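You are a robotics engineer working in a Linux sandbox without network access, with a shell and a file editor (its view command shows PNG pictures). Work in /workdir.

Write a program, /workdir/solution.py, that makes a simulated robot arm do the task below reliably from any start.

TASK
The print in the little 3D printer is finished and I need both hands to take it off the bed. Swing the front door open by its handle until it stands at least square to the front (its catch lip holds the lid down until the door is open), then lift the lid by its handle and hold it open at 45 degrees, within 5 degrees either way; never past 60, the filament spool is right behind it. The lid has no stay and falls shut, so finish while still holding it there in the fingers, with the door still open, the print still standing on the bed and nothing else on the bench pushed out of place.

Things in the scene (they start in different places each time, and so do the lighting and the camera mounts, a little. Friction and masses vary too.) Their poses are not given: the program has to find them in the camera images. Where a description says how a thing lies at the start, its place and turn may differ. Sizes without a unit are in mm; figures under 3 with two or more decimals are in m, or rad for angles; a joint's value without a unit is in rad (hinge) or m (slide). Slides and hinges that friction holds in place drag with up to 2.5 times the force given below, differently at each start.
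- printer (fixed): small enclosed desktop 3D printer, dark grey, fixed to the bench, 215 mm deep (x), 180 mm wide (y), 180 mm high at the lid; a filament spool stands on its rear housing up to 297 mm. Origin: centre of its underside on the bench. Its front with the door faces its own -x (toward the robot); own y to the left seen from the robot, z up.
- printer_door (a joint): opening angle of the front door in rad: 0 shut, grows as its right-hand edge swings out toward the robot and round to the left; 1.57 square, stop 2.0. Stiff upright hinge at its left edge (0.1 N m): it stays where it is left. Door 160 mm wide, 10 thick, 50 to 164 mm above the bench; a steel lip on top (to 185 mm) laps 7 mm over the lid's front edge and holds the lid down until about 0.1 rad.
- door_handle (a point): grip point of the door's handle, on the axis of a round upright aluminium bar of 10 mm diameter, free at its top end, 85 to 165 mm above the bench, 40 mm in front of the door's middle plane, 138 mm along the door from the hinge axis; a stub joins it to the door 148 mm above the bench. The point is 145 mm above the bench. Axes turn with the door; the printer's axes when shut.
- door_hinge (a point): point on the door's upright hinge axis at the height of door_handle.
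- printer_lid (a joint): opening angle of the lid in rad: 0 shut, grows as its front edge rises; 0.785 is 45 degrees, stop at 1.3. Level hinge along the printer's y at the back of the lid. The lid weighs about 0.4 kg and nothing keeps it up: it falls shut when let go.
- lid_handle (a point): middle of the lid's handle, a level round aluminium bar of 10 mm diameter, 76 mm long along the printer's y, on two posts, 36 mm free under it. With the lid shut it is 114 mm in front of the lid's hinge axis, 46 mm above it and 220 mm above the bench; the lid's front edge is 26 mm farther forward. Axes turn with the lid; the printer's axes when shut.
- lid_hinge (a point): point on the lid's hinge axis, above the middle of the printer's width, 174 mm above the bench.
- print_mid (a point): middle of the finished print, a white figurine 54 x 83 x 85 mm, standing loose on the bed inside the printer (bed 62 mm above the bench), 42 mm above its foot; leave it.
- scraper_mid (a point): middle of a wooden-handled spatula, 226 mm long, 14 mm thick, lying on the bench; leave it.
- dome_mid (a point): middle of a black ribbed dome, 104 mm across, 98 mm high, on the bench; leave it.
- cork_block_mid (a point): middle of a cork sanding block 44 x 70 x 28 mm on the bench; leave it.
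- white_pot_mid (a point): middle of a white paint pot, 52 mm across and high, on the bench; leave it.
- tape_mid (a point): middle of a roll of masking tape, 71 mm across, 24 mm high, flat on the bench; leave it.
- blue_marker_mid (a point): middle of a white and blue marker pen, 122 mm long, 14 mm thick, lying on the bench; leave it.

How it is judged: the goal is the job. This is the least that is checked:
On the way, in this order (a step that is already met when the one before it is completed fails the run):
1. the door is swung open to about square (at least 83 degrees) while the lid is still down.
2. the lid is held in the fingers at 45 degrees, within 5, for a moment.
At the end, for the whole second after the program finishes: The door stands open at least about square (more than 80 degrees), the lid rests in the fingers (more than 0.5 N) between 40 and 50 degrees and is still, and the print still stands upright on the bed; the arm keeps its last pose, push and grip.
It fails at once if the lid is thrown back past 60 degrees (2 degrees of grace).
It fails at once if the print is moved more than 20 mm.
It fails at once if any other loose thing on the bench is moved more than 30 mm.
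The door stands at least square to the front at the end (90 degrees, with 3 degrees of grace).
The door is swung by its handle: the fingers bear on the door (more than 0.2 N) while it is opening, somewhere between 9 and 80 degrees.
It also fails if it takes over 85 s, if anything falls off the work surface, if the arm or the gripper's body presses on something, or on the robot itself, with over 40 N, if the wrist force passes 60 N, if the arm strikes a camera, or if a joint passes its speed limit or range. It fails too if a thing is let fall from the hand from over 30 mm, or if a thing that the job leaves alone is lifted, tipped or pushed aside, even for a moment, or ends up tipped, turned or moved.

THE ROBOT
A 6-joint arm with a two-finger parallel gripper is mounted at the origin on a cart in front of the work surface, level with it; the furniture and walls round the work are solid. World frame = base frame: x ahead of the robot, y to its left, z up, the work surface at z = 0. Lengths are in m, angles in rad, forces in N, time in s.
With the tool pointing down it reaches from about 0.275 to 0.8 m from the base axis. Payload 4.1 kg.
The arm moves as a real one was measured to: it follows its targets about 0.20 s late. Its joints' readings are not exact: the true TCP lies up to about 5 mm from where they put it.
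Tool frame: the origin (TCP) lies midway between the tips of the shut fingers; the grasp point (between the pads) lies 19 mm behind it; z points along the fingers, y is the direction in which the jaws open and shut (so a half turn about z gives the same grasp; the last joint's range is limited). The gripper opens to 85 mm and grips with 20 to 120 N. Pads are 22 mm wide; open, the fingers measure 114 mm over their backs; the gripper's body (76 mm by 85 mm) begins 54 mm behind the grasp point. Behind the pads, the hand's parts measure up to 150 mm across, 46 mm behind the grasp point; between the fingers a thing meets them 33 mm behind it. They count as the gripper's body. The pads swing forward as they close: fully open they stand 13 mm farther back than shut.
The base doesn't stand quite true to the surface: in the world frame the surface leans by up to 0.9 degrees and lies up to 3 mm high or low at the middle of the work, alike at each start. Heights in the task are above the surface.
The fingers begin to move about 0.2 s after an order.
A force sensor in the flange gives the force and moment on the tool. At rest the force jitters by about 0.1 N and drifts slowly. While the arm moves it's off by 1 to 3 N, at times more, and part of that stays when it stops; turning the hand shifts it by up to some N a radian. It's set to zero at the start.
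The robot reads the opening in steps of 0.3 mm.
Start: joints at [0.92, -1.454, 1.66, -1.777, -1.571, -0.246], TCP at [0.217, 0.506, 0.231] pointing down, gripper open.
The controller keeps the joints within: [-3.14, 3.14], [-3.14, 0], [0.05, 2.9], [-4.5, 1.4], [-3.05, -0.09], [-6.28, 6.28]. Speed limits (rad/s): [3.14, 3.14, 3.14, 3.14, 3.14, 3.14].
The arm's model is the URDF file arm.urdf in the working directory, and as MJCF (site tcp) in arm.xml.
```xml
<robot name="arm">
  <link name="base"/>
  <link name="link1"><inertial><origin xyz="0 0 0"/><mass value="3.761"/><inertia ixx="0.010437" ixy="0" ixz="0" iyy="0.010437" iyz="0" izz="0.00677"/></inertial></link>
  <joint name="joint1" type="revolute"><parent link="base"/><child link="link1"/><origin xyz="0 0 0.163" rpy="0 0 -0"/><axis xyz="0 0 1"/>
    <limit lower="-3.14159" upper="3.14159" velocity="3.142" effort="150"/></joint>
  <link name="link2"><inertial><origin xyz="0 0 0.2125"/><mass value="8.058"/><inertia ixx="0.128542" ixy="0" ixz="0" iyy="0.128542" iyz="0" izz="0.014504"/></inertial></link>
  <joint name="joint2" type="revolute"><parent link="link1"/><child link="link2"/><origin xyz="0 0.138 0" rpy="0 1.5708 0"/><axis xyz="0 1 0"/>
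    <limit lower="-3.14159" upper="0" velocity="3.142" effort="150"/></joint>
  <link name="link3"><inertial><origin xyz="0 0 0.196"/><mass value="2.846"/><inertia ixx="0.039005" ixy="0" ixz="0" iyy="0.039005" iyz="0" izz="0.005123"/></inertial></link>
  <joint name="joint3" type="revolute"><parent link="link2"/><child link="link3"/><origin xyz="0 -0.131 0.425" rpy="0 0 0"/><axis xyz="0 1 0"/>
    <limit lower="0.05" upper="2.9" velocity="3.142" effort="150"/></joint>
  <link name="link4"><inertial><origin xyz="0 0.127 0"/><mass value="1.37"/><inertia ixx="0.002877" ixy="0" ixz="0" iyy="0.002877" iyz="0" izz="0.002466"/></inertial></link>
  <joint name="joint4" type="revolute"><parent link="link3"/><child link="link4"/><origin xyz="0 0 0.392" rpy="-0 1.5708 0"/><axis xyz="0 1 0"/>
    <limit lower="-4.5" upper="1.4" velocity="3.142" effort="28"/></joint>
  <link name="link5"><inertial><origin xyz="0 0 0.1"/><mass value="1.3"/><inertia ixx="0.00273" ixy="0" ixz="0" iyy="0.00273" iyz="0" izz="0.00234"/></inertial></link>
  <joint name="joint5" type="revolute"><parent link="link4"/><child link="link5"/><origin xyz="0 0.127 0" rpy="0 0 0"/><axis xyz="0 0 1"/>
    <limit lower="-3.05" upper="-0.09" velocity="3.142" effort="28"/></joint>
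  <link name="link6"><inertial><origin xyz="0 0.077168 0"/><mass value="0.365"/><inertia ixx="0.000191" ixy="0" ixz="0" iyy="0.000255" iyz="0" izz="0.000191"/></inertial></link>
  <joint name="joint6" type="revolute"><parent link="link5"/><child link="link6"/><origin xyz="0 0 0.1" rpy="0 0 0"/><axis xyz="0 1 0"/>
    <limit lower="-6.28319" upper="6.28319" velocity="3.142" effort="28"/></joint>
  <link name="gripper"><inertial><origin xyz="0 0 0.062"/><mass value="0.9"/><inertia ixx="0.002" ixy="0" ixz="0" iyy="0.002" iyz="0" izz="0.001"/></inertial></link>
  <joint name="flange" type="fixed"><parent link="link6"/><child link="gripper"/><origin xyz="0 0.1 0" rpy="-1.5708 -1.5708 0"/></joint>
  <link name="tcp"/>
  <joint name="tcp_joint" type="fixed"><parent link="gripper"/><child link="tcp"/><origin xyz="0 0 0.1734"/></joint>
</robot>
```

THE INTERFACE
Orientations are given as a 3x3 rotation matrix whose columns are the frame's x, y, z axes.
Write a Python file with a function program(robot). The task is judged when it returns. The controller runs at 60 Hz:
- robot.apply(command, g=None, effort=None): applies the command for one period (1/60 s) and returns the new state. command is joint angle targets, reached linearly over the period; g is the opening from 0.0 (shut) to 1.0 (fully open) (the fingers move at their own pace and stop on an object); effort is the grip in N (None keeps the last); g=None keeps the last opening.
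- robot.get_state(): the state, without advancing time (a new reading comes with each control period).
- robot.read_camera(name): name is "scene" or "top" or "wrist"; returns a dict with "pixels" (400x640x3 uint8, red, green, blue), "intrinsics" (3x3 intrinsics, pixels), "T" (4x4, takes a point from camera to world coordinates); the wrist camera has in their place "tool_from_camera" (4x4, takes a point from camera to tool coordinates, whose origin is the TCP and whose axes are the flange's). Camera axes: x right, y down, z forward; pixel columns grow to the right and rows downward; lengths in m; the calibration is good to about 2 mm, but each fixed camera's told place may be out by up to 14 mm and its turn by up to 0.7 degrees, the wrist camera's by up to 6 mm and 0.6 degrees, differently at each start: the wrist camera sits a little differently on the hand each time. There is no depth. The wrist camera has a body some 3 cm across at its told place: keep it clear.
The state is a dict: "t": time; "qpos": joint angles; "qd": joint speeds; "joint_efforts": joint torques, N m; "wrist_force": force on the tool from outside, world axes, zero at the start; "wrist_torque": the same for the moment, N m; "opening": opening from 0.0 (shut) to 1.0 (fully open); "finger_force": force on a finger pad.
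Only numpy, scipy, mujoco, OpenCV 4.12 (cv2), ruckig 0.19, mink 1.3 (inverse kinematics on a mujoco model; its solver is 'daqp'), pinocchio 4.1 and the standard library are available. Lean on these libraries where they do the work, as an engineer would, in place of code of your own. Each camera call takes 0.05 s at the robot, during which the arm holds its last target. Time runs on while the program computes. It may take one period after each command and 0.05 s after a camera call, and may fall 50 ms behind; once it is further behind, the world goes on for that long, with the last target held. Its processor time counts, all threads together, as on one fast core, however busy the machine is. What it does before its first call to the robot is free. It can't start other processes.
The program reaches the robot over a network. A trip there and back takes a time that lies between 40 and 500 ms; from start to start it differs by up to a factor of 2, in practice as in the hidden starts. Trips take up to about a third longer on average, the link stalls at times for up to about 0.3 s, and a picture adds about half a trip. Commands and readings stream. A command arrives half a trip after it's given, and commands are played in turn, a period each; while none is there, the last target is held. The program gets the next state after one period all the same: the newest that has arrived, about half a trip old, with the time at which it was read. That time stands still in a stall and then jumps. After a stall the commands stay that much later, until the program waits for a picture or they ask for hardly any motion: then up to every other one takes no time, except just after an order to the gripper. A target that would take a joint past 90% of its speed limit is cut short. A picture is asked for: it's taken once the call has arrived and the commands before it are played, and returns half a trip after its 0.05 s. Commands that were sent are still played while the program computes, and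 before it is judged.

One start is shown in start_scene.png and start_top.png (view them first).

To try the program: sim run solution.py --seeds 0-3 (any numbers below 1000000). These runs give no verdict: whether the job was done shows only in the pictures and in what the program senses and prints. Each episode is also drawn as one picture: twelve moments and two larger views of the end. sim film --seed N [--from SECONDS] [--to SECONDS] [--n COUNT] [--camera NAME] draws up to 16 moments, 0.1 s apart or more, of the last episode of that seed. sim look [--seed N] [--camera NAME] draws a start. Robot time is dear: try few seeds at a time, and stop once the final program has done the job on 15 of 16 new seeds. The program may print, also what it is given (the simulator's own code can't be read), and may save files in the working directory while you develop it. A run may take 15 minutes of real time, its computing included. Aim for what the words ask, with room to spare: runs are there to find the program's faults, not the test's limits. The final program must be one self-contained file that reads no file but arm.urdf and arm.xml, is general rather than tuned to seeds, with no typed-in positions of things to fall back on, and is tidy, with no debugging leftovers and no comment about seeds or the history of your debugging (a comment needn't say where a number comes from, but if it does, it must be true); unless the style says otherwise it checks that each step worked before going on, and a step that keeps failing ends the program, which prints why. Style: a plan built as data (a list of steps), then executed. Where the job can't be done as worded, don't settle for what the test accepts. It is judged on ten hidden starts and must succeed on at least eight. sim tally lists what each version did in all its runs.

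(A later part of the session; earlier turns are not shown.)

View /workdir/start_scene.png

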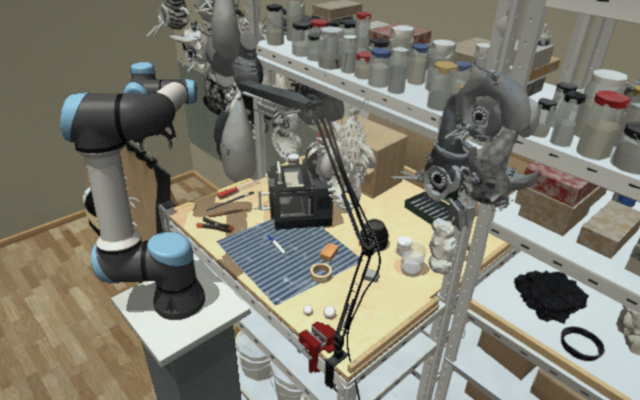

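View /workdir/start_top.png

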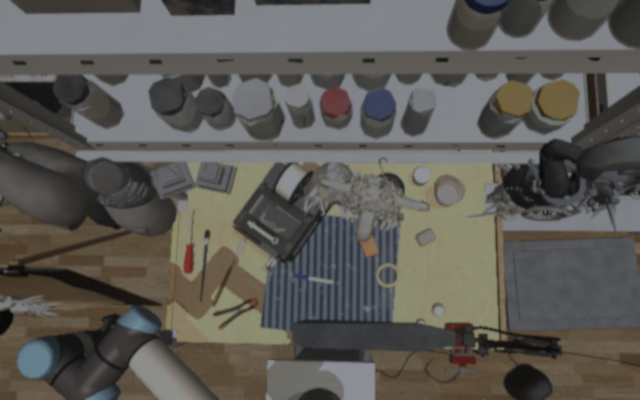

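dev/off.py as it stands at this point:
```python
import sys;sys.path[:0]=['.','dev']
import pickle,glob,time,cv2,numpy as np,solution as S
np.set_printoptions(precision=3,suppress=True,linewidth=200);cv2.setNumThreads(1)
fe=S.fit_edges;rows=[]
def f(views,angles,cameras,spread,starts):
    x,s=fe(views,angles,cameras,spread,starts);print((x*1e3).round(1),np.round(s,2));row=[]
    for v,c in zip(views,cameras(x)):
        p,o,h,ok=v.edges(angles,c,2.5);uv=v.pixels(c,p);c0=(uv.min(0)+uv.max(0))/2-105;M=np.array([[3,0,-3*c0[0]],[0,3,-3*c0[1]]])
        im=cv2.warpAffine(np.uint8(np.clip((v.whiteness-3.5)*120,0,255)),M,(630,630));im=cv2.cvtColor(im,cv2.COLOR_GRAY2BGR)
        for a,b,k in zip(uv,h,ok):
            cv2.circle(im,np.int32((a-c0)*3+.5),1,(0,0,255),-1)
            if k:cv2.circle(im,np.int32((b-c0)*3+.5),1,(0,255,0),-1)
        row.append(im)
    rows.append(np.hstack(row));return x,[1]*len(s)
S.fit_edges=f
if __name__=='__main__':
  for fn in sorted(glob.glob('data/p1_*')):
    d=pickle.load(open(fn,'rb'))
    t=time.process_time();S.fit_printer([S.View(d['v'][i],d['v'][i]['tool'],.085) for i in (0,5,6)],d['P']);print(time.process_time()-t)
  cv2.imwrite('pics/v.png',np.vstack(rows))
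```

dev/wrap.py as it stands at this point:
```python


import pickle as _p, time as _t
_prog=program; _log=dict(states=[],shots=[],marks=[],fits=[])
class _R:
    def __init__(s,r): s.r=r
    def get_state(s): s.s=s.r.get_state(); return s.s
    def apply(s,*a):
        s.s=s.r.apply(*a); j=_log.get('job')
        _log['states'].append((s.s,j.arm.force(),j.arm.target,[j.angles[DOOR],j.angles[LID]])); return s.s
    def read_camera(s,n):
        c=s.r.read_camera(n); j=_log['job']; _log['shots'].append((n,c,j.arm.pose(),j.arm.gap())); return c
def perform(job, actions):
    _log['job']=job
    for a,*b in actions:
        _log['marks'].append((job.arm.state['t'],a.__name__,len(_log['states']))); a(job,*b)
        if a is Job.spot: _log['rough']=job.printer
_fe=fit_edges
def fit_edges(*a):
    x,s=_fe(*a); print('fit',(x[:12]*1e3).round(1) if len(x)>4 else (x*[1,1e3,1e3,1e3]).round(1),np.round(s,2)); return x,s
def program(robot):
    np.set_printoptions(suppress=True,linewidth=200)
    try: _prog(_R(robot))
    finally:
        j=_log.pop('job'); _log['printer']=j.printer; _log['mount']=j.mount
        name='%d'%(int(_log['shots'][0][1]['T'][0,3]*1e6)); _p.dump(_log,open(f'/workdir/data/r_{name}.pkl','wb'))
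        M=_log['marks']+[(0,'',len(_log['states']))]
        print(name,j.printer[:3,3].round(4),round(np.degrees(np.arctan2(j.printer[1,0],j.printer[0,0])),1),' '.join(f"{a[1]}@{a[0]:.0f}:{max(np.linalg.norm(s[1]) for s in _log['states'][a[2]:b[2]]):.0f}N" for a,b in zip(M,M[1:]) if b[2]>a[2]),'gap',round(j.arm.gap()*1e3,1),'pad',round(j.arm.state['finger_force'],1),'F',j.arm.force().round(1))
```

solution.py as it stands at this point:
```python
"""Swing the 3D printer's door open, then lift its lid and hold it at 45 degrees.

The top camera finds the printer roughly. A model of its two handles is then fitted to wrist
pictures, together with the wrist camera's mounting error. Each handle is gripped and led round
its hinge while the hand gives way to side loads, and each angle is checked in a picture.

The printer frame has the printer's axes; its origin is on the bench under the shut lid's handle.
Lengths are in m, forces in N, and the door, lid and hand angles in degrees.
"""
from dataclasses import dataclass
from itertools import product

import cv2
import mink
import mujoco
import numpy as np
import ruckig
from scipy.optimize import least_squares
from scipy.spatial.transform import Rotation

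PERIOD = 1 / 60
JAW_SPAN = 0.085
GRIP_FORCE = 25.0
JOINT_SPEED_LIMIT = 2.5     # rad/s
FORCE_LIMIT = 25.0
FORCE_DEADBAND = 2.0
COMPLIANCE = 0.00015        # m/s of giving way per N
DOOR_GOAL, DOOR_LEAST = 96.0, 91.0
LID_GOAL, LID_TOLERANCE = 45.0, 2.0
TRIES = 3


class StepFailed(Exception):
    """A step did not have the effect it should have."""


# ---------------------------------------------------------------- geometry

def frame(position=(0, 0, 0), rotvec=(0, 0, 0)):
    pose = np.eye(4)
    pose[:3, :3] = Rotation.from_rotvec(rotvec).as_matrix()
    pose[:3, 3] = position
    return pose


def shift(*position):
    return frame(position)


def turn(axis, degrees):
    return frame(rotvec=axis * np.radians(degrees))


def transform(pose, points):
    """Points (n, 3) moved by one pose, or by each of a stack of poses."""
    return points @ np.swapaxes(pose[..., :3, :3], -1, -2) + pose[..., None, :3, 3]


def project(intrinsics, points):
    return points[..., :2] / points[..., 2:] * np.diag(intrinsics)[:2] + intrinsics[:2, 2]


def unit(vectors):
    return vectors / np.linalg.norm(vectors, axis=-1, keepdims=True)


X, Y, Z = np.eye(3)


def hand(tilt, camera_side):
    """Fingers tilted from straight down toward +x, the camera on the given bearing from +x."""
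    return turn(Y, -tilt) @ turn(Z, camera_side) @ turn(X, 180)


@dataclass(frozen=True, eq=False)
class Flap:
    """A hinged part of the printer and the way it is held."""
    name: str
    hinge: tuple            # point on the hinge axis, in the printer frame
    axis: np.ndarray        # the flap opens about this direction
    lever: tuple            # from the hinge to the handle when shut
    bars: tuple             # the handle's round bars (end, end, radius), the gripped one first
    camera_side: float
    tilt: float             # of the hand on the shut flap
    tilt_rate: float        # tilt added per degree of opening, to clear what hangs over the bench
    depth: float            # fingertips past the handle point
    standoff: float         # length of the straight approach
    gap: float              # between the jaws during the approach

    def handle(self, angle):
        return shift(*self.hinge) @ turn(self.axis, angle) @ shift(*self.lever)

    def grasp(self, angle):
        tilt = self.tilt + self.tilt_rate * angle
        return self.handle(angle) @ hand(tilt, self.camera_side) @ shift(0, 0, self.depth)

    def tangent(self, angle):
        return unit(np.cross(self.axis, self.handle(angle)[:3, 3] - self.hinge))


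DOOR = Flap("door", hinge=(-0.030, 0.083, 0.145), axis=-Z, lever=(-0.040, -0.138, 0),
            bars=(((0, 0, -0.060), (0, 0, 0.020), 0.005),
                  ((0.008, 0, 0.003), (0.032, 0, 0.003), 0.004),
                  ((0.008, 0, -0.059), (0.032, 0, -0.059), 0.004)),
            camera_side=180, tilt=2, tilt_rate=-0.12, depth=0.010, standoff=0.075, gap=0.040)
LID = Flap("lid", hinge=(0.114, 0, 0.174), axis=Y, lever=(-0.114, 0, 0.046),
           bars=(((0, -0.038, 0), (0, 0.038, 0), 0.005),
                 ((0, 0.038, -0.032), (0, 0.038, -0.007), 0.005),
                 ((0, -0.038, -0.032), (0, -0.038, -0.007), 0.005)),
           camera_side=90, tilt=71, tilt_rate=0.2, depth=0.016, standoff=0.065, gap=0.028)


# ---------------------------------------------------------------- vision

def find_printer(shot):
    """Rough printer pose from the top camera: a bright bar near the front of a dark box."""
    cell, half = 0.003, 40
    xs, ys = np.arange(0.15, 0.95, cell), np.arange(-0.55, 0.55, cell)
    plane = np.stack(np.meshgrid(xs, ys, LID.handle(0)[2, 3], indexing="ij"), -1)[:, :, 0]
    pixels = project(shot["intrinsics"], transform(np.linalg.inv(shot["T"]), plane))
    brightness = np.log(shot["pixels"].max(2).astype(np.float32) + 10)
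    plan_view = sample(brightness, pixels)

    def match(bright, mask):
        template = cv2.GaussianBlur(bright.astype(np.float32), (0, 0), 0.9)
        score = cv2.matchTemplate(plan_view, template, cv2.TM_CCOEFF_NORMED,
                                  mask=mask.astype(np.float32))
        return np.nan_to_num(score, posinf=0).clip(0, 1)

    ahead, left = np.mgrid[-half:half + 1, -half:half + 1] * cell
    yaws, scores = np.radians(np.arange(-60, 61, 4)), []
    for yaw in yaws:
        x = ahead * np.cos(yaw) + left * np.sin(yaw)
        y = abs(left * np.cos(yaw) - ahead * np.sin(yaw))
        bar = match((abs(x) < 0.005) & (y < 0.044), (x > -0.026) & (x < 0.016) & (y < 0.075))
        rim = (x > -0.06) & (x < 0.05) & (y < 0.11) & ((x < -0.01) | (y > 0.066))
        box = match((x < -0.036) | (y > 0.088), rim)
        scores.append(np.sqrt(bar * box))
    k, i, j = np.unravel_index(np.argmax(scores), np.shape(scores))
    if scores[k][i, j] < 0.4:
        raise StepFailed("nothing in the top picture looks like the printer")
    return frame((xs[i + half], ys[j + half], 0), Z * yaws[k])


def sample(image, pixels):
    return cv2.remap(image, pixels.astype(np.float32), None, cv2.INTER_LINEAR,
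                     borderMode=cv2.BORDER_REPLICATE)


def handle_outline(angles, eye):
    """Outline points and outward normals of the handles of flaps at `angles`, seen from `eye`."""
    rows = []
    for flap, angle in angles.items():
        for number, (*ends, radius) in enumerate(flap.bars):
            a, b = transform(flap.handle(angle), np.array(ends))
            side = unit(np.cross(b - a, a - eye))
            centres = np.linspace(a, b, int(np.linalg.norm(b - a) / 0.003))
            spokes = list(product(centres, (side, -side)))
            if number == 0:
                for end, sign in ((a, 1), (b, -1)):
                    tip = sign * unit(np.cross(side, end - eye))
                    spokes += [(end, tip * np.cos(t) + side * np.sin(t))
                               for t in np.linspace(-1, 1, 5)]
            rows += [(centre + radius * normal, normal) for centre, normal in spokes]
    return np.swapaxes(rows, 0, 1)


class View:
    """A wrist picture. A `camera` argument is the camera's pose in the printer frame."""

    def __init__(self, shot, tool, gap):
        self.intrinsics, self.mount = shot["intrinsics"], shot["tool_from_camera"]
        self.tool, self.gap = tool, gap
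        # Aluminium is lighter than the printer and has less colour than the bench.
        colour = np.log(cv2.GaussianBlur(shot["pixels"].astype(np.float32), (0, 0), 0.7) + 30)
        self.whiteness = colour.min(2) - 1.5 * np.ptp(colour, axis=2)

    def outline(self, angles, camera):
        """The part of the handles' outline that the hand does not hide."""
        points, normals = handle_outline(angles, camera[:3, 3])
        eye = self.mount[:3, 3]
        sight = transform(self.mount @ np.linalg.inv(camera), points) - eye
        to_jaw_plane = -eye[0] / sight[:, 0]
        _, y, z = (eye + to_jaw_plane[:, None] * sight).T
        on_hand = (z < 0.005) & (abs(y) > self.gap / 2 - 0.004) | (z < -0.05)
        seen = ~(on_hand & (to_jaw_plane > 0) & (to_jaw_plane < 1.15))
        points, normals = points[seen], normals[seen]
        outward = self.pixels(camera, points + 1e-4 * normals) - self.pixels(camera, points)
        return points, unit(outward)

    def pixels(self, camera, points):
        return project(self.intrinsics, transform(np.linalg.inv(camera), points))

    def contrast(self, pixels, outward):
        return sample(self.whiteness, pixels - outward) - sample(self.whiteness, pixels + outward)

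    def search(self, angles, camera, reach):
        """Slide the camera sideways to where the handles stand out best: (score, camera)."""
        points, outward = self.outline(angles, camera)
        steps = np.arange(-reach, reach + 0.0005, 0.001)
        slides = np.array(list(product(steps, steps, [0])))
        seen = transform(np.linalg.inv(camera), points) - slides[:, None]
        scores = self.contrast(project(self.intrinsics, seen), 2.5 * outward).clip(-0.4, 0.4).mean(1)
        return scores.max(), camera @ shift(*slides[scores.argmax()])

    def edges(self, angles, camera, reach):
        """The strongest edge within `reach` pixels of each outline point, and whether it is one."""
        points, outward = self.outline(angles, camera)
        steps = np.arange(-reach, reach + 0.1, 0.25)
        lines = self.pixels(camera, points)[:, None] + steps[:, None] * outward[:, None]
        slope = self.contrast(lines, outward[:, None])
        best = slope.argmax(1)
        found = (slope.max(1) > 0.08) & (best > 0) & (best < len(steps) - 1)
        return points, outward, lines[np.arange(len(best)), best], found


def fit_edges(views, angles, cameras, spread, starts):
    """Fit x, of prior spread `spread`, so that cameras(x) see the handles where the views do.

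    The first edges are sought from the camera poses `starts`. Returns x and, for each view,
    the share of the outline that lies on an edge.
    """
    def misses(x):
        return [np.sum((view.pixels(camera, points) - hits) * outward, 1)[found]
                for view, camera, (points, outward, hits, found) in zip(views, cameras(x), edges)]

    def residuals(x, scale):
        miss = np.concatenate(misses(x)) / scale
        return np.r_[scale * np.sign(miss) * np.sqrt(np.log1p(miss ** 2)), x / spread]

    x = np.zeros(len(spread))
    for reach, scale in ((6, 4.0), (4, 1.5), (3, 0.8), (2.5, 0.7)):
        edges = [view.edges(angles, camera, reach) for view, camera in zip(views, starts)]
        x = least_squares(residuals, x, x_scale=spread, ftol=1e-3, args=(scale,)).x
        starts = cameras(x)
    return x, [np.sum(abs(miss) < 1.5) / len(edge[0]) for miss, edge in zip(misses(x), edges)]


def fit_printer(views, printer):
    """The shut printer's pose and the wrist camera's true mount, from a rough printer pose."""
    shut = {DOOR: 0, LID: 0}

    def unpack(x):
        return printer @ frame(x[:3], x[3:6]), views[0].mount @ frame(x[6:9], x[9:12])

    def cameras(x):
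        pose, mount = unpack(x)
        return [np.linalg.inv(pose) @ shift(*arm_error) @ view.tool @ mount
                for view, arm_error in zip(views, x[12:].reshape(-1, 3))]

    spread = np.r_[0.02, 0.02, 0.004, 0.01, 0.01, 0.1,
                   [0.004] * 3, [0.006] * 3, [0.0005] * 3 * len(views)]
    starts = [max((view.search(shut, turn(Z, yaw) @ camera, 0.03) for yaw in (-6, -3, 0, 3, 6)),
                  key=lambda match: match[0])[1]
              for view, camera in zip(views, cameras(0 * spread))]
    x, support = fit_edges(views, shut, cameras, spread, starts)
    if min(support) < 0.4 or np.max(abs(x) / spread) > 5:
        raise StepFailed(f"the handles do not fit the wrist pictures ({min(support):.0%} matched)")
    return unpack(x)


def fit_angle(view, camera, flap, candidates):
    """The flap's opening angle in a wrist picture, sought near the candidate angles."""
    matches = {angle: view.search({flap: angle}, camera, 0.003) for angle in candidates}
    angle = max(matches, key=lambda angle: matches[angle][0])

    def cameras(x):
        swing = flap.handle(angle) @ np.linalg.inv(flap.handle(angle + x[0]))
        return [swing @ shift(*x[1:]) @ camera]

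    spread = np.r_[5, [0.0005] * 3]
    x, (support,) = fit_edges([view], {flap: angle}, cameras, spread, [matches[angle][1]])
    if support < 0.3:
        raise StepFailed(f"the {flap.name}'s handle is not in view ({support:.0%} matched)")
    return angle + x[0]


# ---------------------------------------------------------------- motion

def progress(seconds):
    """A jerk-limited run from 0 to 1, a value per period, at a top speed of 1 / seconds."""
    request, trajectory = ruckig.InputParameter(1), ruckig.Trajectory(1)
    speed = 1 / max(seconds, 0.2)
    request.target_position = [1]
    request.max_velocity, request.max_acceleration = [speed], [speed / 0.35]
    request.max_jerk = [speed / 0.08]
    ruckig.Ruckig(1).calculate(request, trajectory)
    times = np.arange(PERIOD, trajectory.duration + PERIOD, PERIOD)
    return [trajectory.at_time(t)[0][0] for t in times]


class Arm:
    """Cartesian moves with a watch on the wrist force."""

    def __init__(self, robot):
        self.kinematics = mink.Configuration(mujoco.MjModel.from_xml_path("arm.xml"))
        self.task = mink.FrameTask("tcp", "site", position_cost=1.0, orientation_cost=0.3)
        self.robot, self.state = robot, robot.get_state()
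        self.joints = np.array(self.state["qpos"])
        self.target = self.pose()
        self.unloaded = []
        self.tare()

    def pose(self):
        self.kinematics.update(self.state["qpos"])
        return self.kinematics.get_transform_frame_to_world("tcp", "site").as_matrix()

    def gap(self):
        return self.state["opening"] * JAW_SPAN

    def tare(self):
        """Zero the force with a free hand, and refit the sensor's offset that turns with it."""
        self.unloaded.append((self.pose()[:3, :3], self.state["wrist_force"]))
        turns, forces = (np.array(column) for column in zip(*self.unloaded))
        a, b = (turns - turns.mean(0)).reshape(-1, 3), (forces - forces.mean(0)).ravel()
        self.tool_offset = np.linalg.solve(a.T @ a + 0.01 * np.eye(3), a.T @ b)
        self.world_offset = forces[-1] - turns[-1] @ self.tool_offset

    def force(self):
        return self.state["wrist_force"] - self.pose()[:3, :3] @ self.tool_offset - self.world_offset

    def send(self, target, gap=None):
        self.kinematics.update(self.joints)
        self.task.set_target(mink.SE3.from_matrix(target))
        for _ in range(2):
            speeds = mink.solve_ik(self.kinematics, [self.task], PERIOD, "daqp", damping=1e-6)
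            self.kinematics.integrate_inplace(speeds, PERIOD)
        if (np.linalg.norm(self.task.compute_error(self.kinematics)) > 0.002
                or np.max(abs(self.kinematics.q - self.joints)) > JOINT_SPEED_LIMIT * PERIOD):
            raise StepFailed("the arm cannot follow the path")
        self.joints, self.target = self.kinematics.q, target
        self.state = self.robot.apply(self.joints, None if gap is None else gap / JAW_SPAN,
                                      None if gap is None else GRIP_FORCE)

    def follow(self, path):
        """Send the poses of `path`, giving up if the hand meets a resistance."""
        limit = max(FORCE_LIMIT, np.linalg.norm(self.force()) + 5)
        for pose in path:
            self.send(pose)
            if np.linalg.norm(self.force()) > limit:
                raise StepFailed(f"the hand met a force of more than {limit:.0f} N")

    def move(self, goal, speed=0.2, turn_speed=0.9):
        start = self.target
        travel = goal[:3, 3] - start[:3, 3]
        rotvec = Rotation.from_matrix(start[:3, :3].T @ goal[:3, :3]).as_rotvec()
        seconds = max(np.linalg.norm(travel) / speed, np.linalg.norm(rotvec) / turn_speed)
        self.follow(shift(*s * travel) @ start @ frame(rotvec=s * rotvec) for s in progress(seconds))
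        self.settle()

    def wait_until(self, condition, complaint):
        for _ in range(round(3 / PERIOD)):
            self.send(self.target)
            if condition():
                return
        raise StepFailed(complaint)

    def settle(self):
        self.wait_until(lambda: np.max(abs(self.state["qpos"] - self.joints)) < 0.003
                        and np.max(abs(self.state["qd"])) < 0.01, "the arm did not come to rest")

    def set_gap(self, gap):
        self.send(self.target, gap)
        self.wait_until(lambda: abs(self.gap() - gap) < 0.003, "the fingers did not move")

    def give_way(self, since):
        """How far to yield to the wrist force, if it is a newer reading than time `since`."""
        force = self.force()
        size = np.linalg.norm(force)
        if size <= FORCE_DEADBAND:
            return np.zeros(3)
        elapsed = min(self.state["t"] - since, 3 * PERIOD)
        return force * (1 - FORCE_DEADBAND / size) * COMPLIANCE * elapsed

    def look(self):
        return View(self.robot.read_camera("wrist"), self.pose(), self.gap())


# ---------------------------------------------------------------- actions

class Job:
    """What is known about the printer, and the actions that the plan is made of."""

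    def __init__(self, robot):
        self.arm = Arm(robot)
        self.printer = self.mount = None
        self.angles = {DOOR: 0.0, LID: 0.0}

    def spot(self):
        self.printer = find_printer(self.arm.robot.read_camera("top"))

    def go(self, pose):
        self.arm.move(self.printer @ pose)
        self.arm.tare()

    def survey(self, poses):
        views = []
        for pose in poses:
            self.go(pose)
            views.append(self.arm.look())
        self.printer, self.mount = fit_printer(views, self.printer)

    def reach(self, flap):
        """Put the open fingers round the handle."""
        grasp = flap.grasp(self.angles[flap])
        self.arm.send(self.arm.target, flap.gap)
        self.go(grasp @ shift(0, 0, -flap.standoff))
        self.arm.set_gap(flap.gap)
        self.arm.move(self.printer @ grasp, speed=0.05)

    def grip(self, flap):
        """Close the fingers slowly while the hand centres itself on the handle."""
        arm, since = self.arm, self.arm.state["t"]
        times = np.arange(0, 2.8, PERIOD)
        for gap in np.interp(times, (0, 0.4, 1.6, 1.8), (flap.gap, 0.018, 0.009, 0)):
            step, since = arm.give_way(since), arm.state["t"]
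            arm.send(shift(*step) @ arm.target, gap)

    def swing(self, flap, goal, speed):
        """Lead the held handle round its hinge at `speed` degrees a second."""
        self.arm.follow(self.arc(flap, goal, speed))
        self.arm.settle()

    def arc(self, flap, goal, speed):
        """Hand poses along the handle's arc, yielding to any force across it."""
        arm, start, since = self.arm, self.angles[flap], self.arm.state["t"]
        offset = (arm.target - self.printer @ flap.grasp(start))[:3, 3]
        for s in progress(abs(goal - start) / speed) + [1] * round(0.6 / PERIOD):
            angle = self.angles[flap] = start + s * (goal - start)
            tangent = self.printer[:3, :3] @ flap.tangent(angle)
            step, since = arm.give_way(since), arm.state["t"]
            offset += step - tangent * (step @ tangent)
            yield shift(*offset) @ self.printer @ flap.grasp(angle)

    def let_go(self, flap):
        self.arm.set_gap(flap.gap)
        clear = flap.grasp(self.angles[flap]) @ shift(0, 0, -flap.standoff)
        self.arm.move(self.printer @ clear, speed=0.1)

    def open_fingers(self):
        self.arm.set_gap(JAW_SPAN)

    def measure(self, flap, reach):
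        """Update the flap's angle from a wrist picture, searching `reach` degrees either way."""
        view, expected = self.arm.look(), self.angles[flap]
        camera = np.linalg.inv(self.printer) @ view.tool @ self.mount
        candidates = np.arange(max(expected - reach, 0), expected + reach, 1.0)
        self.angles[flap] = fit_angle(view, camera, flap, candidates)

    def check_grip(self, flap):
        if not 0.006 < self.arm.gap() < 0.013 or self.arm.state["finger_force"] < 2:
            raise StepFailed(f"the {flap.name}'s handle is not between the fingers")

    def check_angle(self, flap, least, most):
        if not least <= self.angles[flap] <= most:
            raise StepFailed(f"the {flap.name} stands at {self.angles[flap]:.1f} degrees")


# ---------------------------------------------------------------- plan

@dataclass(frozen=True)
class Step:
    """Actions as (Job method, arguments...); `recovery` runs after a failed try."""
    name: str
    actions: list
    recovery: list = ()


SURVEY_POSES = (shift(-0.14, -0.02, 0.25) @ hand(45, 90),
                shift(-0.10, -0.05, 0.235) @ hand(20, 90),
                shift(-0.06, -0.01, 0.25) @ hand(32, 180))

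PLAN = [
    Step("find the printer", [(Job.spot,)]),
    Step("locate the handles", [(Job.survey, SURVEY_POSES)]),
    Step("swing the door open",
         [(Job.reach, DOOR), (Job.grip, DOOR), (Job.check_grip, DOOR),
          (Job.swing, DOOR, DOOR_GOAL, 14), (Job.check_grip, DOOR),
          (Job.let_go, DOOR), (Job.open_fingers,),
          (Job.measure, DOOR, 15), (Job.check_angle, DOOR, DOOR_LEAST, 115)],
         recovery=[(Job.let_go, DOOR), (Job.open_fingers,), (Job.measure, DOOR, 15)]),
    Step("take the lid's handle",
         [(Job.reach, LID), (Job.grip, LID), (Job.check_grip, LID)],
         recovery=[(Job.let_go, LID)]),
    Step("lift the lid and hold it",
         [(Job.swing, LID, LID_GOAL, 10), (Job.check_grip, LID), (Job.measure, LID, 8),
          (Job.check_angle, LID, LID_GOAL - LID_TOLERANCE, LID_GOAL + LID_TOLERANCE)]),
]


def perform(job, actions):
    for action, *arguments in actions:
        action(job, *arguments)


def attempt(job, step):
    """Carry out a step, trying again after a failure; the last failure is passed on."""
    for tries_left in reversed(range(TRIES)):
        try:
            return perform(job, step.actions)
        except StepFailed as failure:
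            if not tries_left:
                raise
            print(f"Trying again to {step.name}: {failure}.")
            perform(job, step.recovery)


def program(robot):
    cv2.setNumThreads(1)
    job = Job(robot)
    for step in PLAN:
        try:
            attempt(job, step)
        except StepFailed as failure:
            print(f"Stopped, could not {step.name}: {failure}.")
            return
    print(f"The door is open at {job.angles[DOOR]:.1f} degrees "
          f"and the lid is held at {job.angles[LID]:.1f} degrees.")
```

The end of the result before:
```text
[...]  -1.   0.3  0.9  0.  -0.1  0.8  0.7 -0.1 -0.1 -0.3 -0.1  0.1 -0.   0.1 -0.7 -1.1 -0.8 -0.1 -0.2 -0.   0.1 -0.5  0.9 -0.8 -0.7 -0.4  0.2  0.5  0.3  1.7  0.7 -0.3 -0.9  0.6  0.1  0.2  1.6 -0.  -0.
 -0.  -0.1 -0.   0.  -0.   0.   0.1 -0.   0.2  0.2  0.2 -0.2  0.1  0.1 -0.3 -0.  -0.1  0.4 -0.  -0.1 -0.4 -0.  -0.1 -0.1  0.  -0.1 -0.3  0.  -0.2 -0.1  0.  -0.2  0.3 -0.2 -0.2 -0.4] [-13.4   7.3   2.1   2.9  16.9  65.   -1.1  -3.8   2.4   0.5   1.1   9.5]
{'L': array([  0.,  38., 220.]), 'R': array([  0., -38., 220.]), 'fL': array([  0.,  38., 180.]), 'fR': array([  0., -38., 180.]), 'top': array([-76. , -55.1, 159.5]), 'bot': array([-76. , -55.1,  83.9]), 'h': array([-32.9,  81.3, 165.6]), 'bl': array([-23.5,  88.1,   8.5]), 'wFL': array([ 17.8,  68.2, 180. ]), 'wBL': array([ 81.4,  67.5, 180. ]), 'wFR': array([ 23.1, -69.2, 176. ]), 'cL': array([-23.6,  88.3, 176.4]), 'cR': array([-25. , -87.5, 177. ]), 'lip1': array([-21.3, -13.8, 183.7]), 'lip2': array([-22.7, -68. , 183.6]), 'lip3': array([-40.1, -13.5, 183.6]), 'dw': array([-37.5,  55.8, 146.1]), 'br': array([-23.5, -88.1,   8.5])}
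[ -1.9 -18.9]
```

```bash
cd /workdir; python - <<'E'
s=open('solution.py').read()
def rep(a,b):
    global s
    assert s.count(a)==1,a
    s=s.replace(a,b)
rep("hinge=(-0.030, 0.083, 0.145)","hinge=(-0.033, 0.082, 0.145)")
rep("((0, 0, -0.060), (0, 0, 0.020), 0.005)","((0, 0, -0.059), (0, 0, 0.015), 0.005)")
rep("(0.032, 0, -0.059), 0.004)),\n","(0.032, 0, -0.059), 0.004)),\n            feet=(),\n")
rep("(0, -0.038, -0.007), 0.005)),\n","(0, -0.038, -0.007), 0.005)),\n           feet=(((0, 0.038, -0.039), 0.009), ((0, -0.038, -0.039), 0.009)),\n")
rep("    camera_side: float\n","    feet: tuple             # flat discs under the handle's posts (centre, radius)\n    camera_side: float\n")
rep("    return np.swapaxes(rows, 0, 1)",'''        for (centre, radius), t in product(flap.feet, np.linspace(0, 2 * np.pi, 20, endpoint=False)):
            normal = pose[:3, :3] @ (np.cos(t), np.sin(t), 0)
            rows.append((pose[:3] @ (*centre, 1) + radius * normal, normal))
    return np.swapaxes(rows, 0, 1)''')
rep("        for number, (*ends","        pose = flap.handle(angle)\n        for number, (*ends")
rep("transform(flap.handle(angle), np.array(ends))","transform(pose, np.array(ends))")
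a=s.index("def fit_edges");b=s.index("# ---------------------------------------------------------------- motion")
s=s[:a]+'''def fit_edges(sightings, cameras, spread, starts):
    """Fit x, of prior spread `spread`, so that cameras(x) see each (view, flap) as pictured.

    The first edges are sought from the camera poses `starts`. Returns x and, for each sighting,
    the share of the outline that lies on an edge.
    """
    def misses(x):
        return [np.sum((view.pixels(camera, points) - hits) * outward, 1)[found]
                for (view, _), camera, (points, outward, hits, found)
                in zip(sightings, cameras(x), edges)]

    def residuals(x, scale):
        miss = np.concatenate(misses(x)) / scale
        return np.r_[scale * np.sign(miss) * np.sqrt(np.log1p(miss ** 2)), x / spread]

    x = np.zeros(len(spread))
    for reach, scale in ((4, 3.0), (3, 1.2), (2.5, 0.7)):
        edges = [view.edges(flap, camera, reach) for (view, flap), camera in zip(sightings, starts)]
        x = least_squares(residuals, x, x_scale=spread, ftol=1e-3, args=(scale,)).x
        starts = cameras(x)
    return x, [np.sum(abs(miss) < 1.5) / len(edge[0]) for miss, edge in zip(misses(x), edges)]


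def fit_printer(sightings, printer):
    """The printer's pose, the wrist camera's true mount and how far the door stands ajar."""
    def unpack(x):
        return printer @ frame(x[:3], x[3:6]), sightings[0][0].mount @ frame(x[6:9], x[9:12]), x[12]

    def cameras(x):
        pose, mount, ajar = unpack(x)
        to_handle = {flap: np.linalg.inv(pose @ flap.handle(angle))
                     for flap, angle in ((DOOR, ajar), (LID, 0))}
        return [to_handle[flap] @ view.tool @ mount for view, flap in sightings]

    def centres(poses):
        return np.ravel([view.pixels(camera, np.mean([bar[:2] for bar in flap.bars], (0, 1)))
                         for (view, flap), camera in zip(sightings, poses)])

    spread = np.r_[0.02, 0.02, 0.004, 0.01, 0.01, 0.1, [0.004] * 3, [0.006] * 3, 2.0]
    found = [max((view.search(flap, turn(Z, yaw) @ camera, 0.03) for yaw in (-4, 0, 4)),
                 key=lambda match: match[0])[1]
             for (view, flap), camera in zip(sightings, cameras(0 * spread))]
    x, support = fit_edges(sightings, cameras, spread, found)
    if np.mean(support) < 0.4 or np.max(abs(x) / spread) > 4:
        raise StepFailed(f"the handles do not fit the pictures ({np.mean(support):.0%} matched)")
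    return unpack(x)


def fit_angle(view, camera, flap, candidates):
    """The flap's angle, sought near the candidates; `camera` is in the printer frame."""
    matches = {angle: view.search(flap, np.linalg.inv(flap.handle(angle)) @ camera, 0.002)
               for angle in candidates}
    angle = max(matches, key=lambda angle: matches[angle][0])

    def cameras(x):
        return [shift(*x[1:]) @ np.linalg.inv(flap.handle(angle + x[0])) @ camera]

    spread = np.r_[5, [0.0005] * 3]
    x, (support,) = fit_edges([(view, flap)], cameras, spread, [matches[angle][1]])
    if support < 0.3:
        raise StepFailed(f"the {flap.name}'s handle is not in view ({support:.0%} matched)")
    return angle + x[0]


'''+s[b:]
rep('''    def centres(poses):
        return np.ravel([view.pixels(camera, np.mean([bar[:2] for bar in flap.bars], (0, 1)))
                         for (view, flap), camera in zip(sightings, poses)])

''','')
a=s.index("def handle_outline");b=s.index("class View")
s=s[:a]+'''def handle_outline(flap, eye):
    """Outline points and outward normals of a handle seen from `eye`, in the handle's frame."""
    rows = []
    for number, (*ends, radius) in enumerate(flap.bars):
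        a, b = np.array(ends)
        side = unit(np.cross(b - a, a - eye))
        centres = np.linspace(a, b, int(np.linalg.norm(b - a) / 0.003))
        spokes = list(product(centres, (side, -side)))
        if number == 0:
            for end, sign in ((a, 1), (b, -1)):
                tip = sign * unit(np.cross(side, end - eye))
                spokes += [(end, tip * np.cos(t) + side * np.sin(t)) for t in np.linspace(-1, 1, 7)]
        rows += [(centre + radius * normal, normal) for centre, normal in spokes]
    for (centre, radius), t in product(flap.feet, np.linspace(0, 2 * np.pi, 20, endpoint=False)):
        normal = X * np.cos(t) + Y * np.sin(t)
        rows.append((centre + radius * normal, normal))
    return np.swapaxes(rows, 0, 1)


'''+s[b:]
s=s.replace("self, angles, camera","self, flap, camera").replace("handle_outline(angles,","handle_outline(flap,").replace("self.outline(angles,","self.outline(flap,")
rep("is the camera's pose in the printer frame.","is the camera's pose in a handle's frame.")
rep('''        # Aluminium is lighter than the printer and has less colour than the bench.
        colour = np.log(''','''        self.colour = np.log(''')
rep("        self.whiteness = colour.min(2) - 1.5 * np.ptp(colour, axis=2)\n","")
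rep("        return sample(self.whiteness, pixels - outward) - sample(self.whiteness, pixels + outward)",
'''        """Colour step across an outline; it counts for less where the handle would be the darker."""
        step = sample(self.colour, pixels - outward) - sample(self.colour, pixels + outward)
        return np.linalg.norm(step, axis=-1) * np.where(step[..., 0] > 0, 1, 0.3)''')
rep(".clip(-0.4, 0.4)",".clip(0, 0.4)")
rep('''    def survey(self, poses):
        views = []
        for pose in poses:
            self.go(pose)
            views.append(self.arm.look())
        self.printer, self.mount = fit_printer(views, self.printer)''','''    def survey(self, stations):
        sightings = []
        for pose, flaps in stations:
            self.go(pose)
            sightings += product([self.arm.look()], flaps)
        self.printer, self.mount, self.angles[DOOR] = fit_printer(sightings, self.printer)''')
a=s.index("SURVEY_POSES = ");b=s.index("PLAN = [")
s=s[:a]+'''# Hand poses in the printer frame, and the handles that the wrist camera sees from them.
STATIONS = [(shift(-0.12, -0.03, 0.255) @ hand(45, 90), (DOOR, LID)),
            (shift(-0.07, -0.04, 0.25) @ hand(25, 125), (DOOR, LID)),
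            (shift(-0.05, -0.01, 0.26) @ hand(38, 180), (DOOR, LID)),
            (shift(-0.07, -0.02, 0.21) @ hand(3, 180), (DOOR,))]

'''+s[b:]
rep("SURVEY_POSES","STATIONS")
open('solution.py','w').write(s)
E
cat > dev/off.py <<'E'
import sys;sys.path[:0]=['.','dev']
import pickle,glob,time,cv2,numpy as np,solution as S
np.set_printoptions(precision=3,suppress=True,linewidth=200);cv2.setNumThreads(1)
fe=S.fit_edges;tiles=[]
def f(sg,cameras,spread,starts):
    x,s=fe(sg,cameras,spread,starts);print((x*np.where(spread<.5,1e3,1)).round(1),np.round(s,2));V={}
    for (v,fl),c in zip(sg,cameras(x)):
        p,o,h,ok=v.edges(fl,c,2.5);V.setdefault(v,[]).extend(zip(v.pixels(c,p),h,ok))
    for v,L in V.items():
        uv=np.array([l[0] for l in L]);c0=(uv.min(0)+uv.max(0))/2-120;M=np.array([[2,0,-2*c0[0]],[0,2,-2*c0[1]]])
        im=cv2.warpAffine(np.uint8(np.clip(np.exp(v.colour[...,::-1])-30,0,255)),M,(480,480))
        for a,b,k in L: cv2.circle(im,np.int32((a-c0)*2+.5),1,(0,200,0) if k and np.linalg.norm(a-b)<1.5 else (0,0,255),-1)
        tiles.append(im)
    return x,[1]*len(s)
S.fit_edges=f
def save(n=4):
    while len(tiles)%n:tiles.append(tiles[0]*0)
    cv2.imwrite('pics/v.png',np.vstack([np.hstack(tiles[i:i+n]) for i in range(0,len(tiles),n)]))
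if __name__=='__main__':
  for fn in sorted(glob.glob('data/p1_*')):
    d=pickle.load(open(fn,'rb'))
    for idx in((0,4,6),(0,5,6)):
      t=time.process_time();S.fit_printer(list(S.product([S.View(d['v'][i],d['v'][i]['tool'],.085) for i in idx],(S.DOOR,S.LID))),d['P']);print(time.process_time()-t)
  save()
E
sed -i 's/(x\[:12\]\*1e3).round(1) if len(x)>4 else (x\*\[1,1e3,1e3,1e3\]).round(1)/(x*np.where(a[2]<.5,1e3,1)).round(1)/' dev/wrap.py
python dev/off.py
```

View /workdir/pics/v.png

```text
[-16.9   7.6   7.8   2.7  14.1  54.7  -0.    1.5  -4.4  13.    1.3   7.    0.9] [0.57 0.58 0.3  0.41 0.76 0.77]
0.603861137
[-11.4   7.3   1.9   5.2   4.7  67.4  -1.2  -2.3   0.6   4.4  -1.3   1.3   0.4] [0.56 0.56 0.36 0.57 0.77 0.76]
0.5921274409999999
[11.3  7.5  2.4  4.4  5.4 -0.1  5.1 -5.3 -1.1 -5.4 -0.7 -1.4  0.6] [0.81 0.62 0.64 0.15 0.73 0.52]
0.6216944080000002
[ 12.3   6.5   1.    8.7  11.2 -15.6   3.3  -1.9   2.2   3.    5.2   4.3   0.9] [0.8  0.62 0.72 0.45 0.78 0.45]
0.5487910650000001
```

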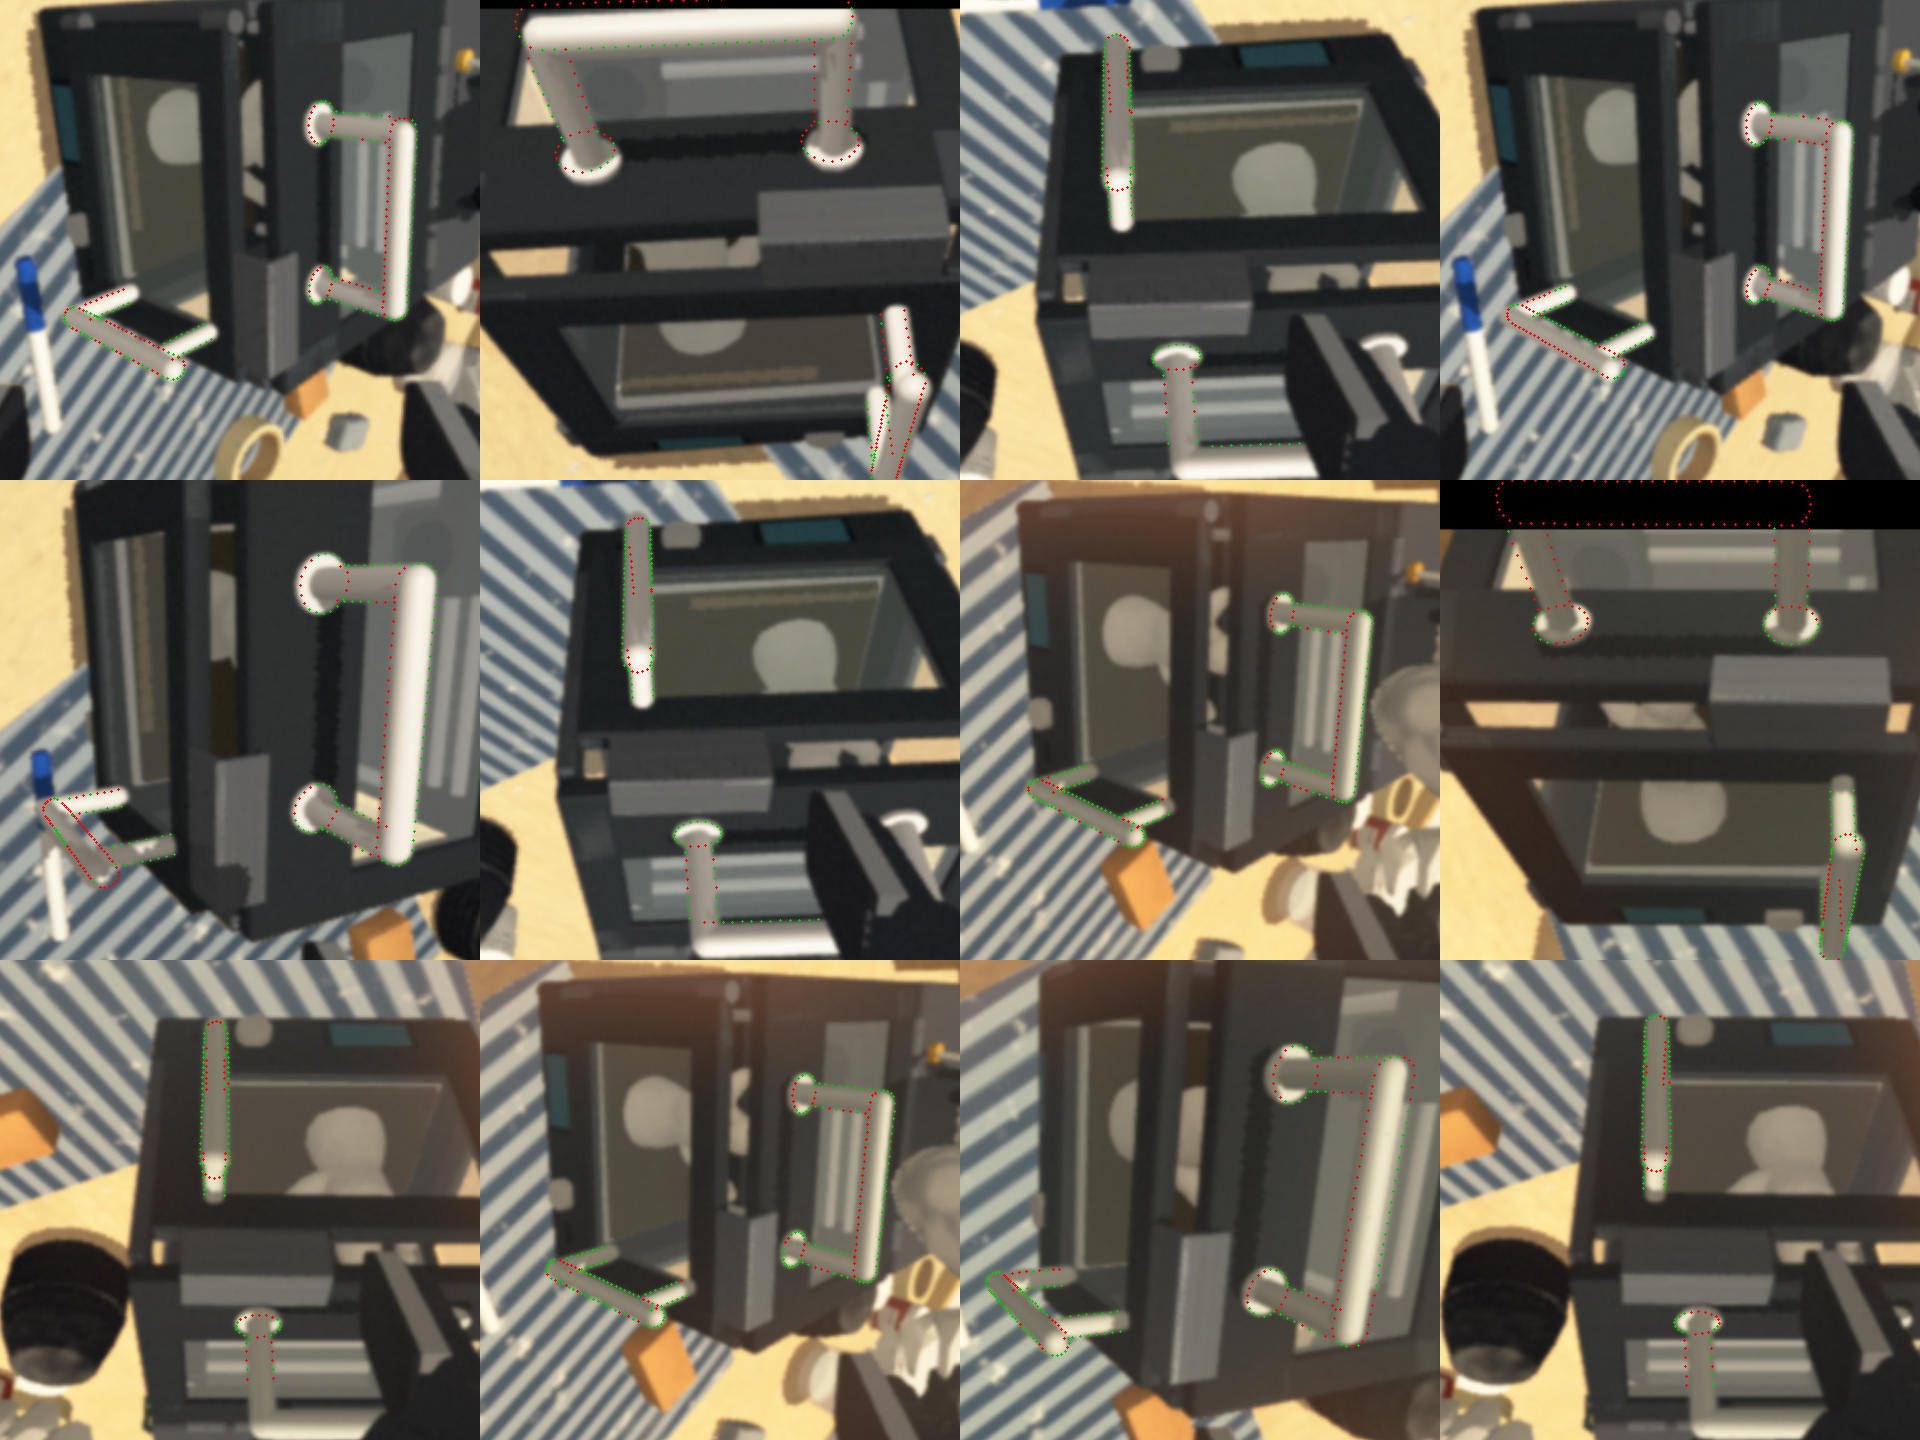

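```bash
cd /workdir; cat > dev/fing.py <<'E'
import sys;sys.path[:0]=['.','dev']
import pickle,glob,numpy as np,solution as S,cv2
rows=[]
for f in sorted(glob.glob('data/p0_*')):
    c=pickle.load(open(f,'rb'))['wrist']
    im=cv2.resize(c['pixels'][250:340,135:455,::-1],None,fx=6,fy=6,interpolation=cv2.INTER_CUBIC);im=np.uint8(255*(im/255)**.6)
    for s in(1,-1):
        p=np.array([(.011,s*.0425,-.05),(.011,s*.0425,-.013),(-.011,s*.0425,-.013),(-.011,s*.0425,-.05)])
        uv=(S.project(c['intrinsics'],S.transform(np.linalg.inv(c['tool_from_camera']),p))-(135,250)+.5)*6
        cv2.polylines(im,[np.int32(uv)],False,(0,255,0))
    rows.append(im)
cv2.imwrite('pics/v.png',np.vstack(rows))
E
python dev/fing.py
for s in $(seq 3 32); do f=$(sim look --seed $s --camera wrist | sed 's/picture: //'); mv $f data/wrist_$s.png; done; python -c "
import cv2;print(cv2.imread('/workdir/data/wrist_3.png').shape)"
```

View /workdir/pics/v.png

```text
(400, 640, 3)
```

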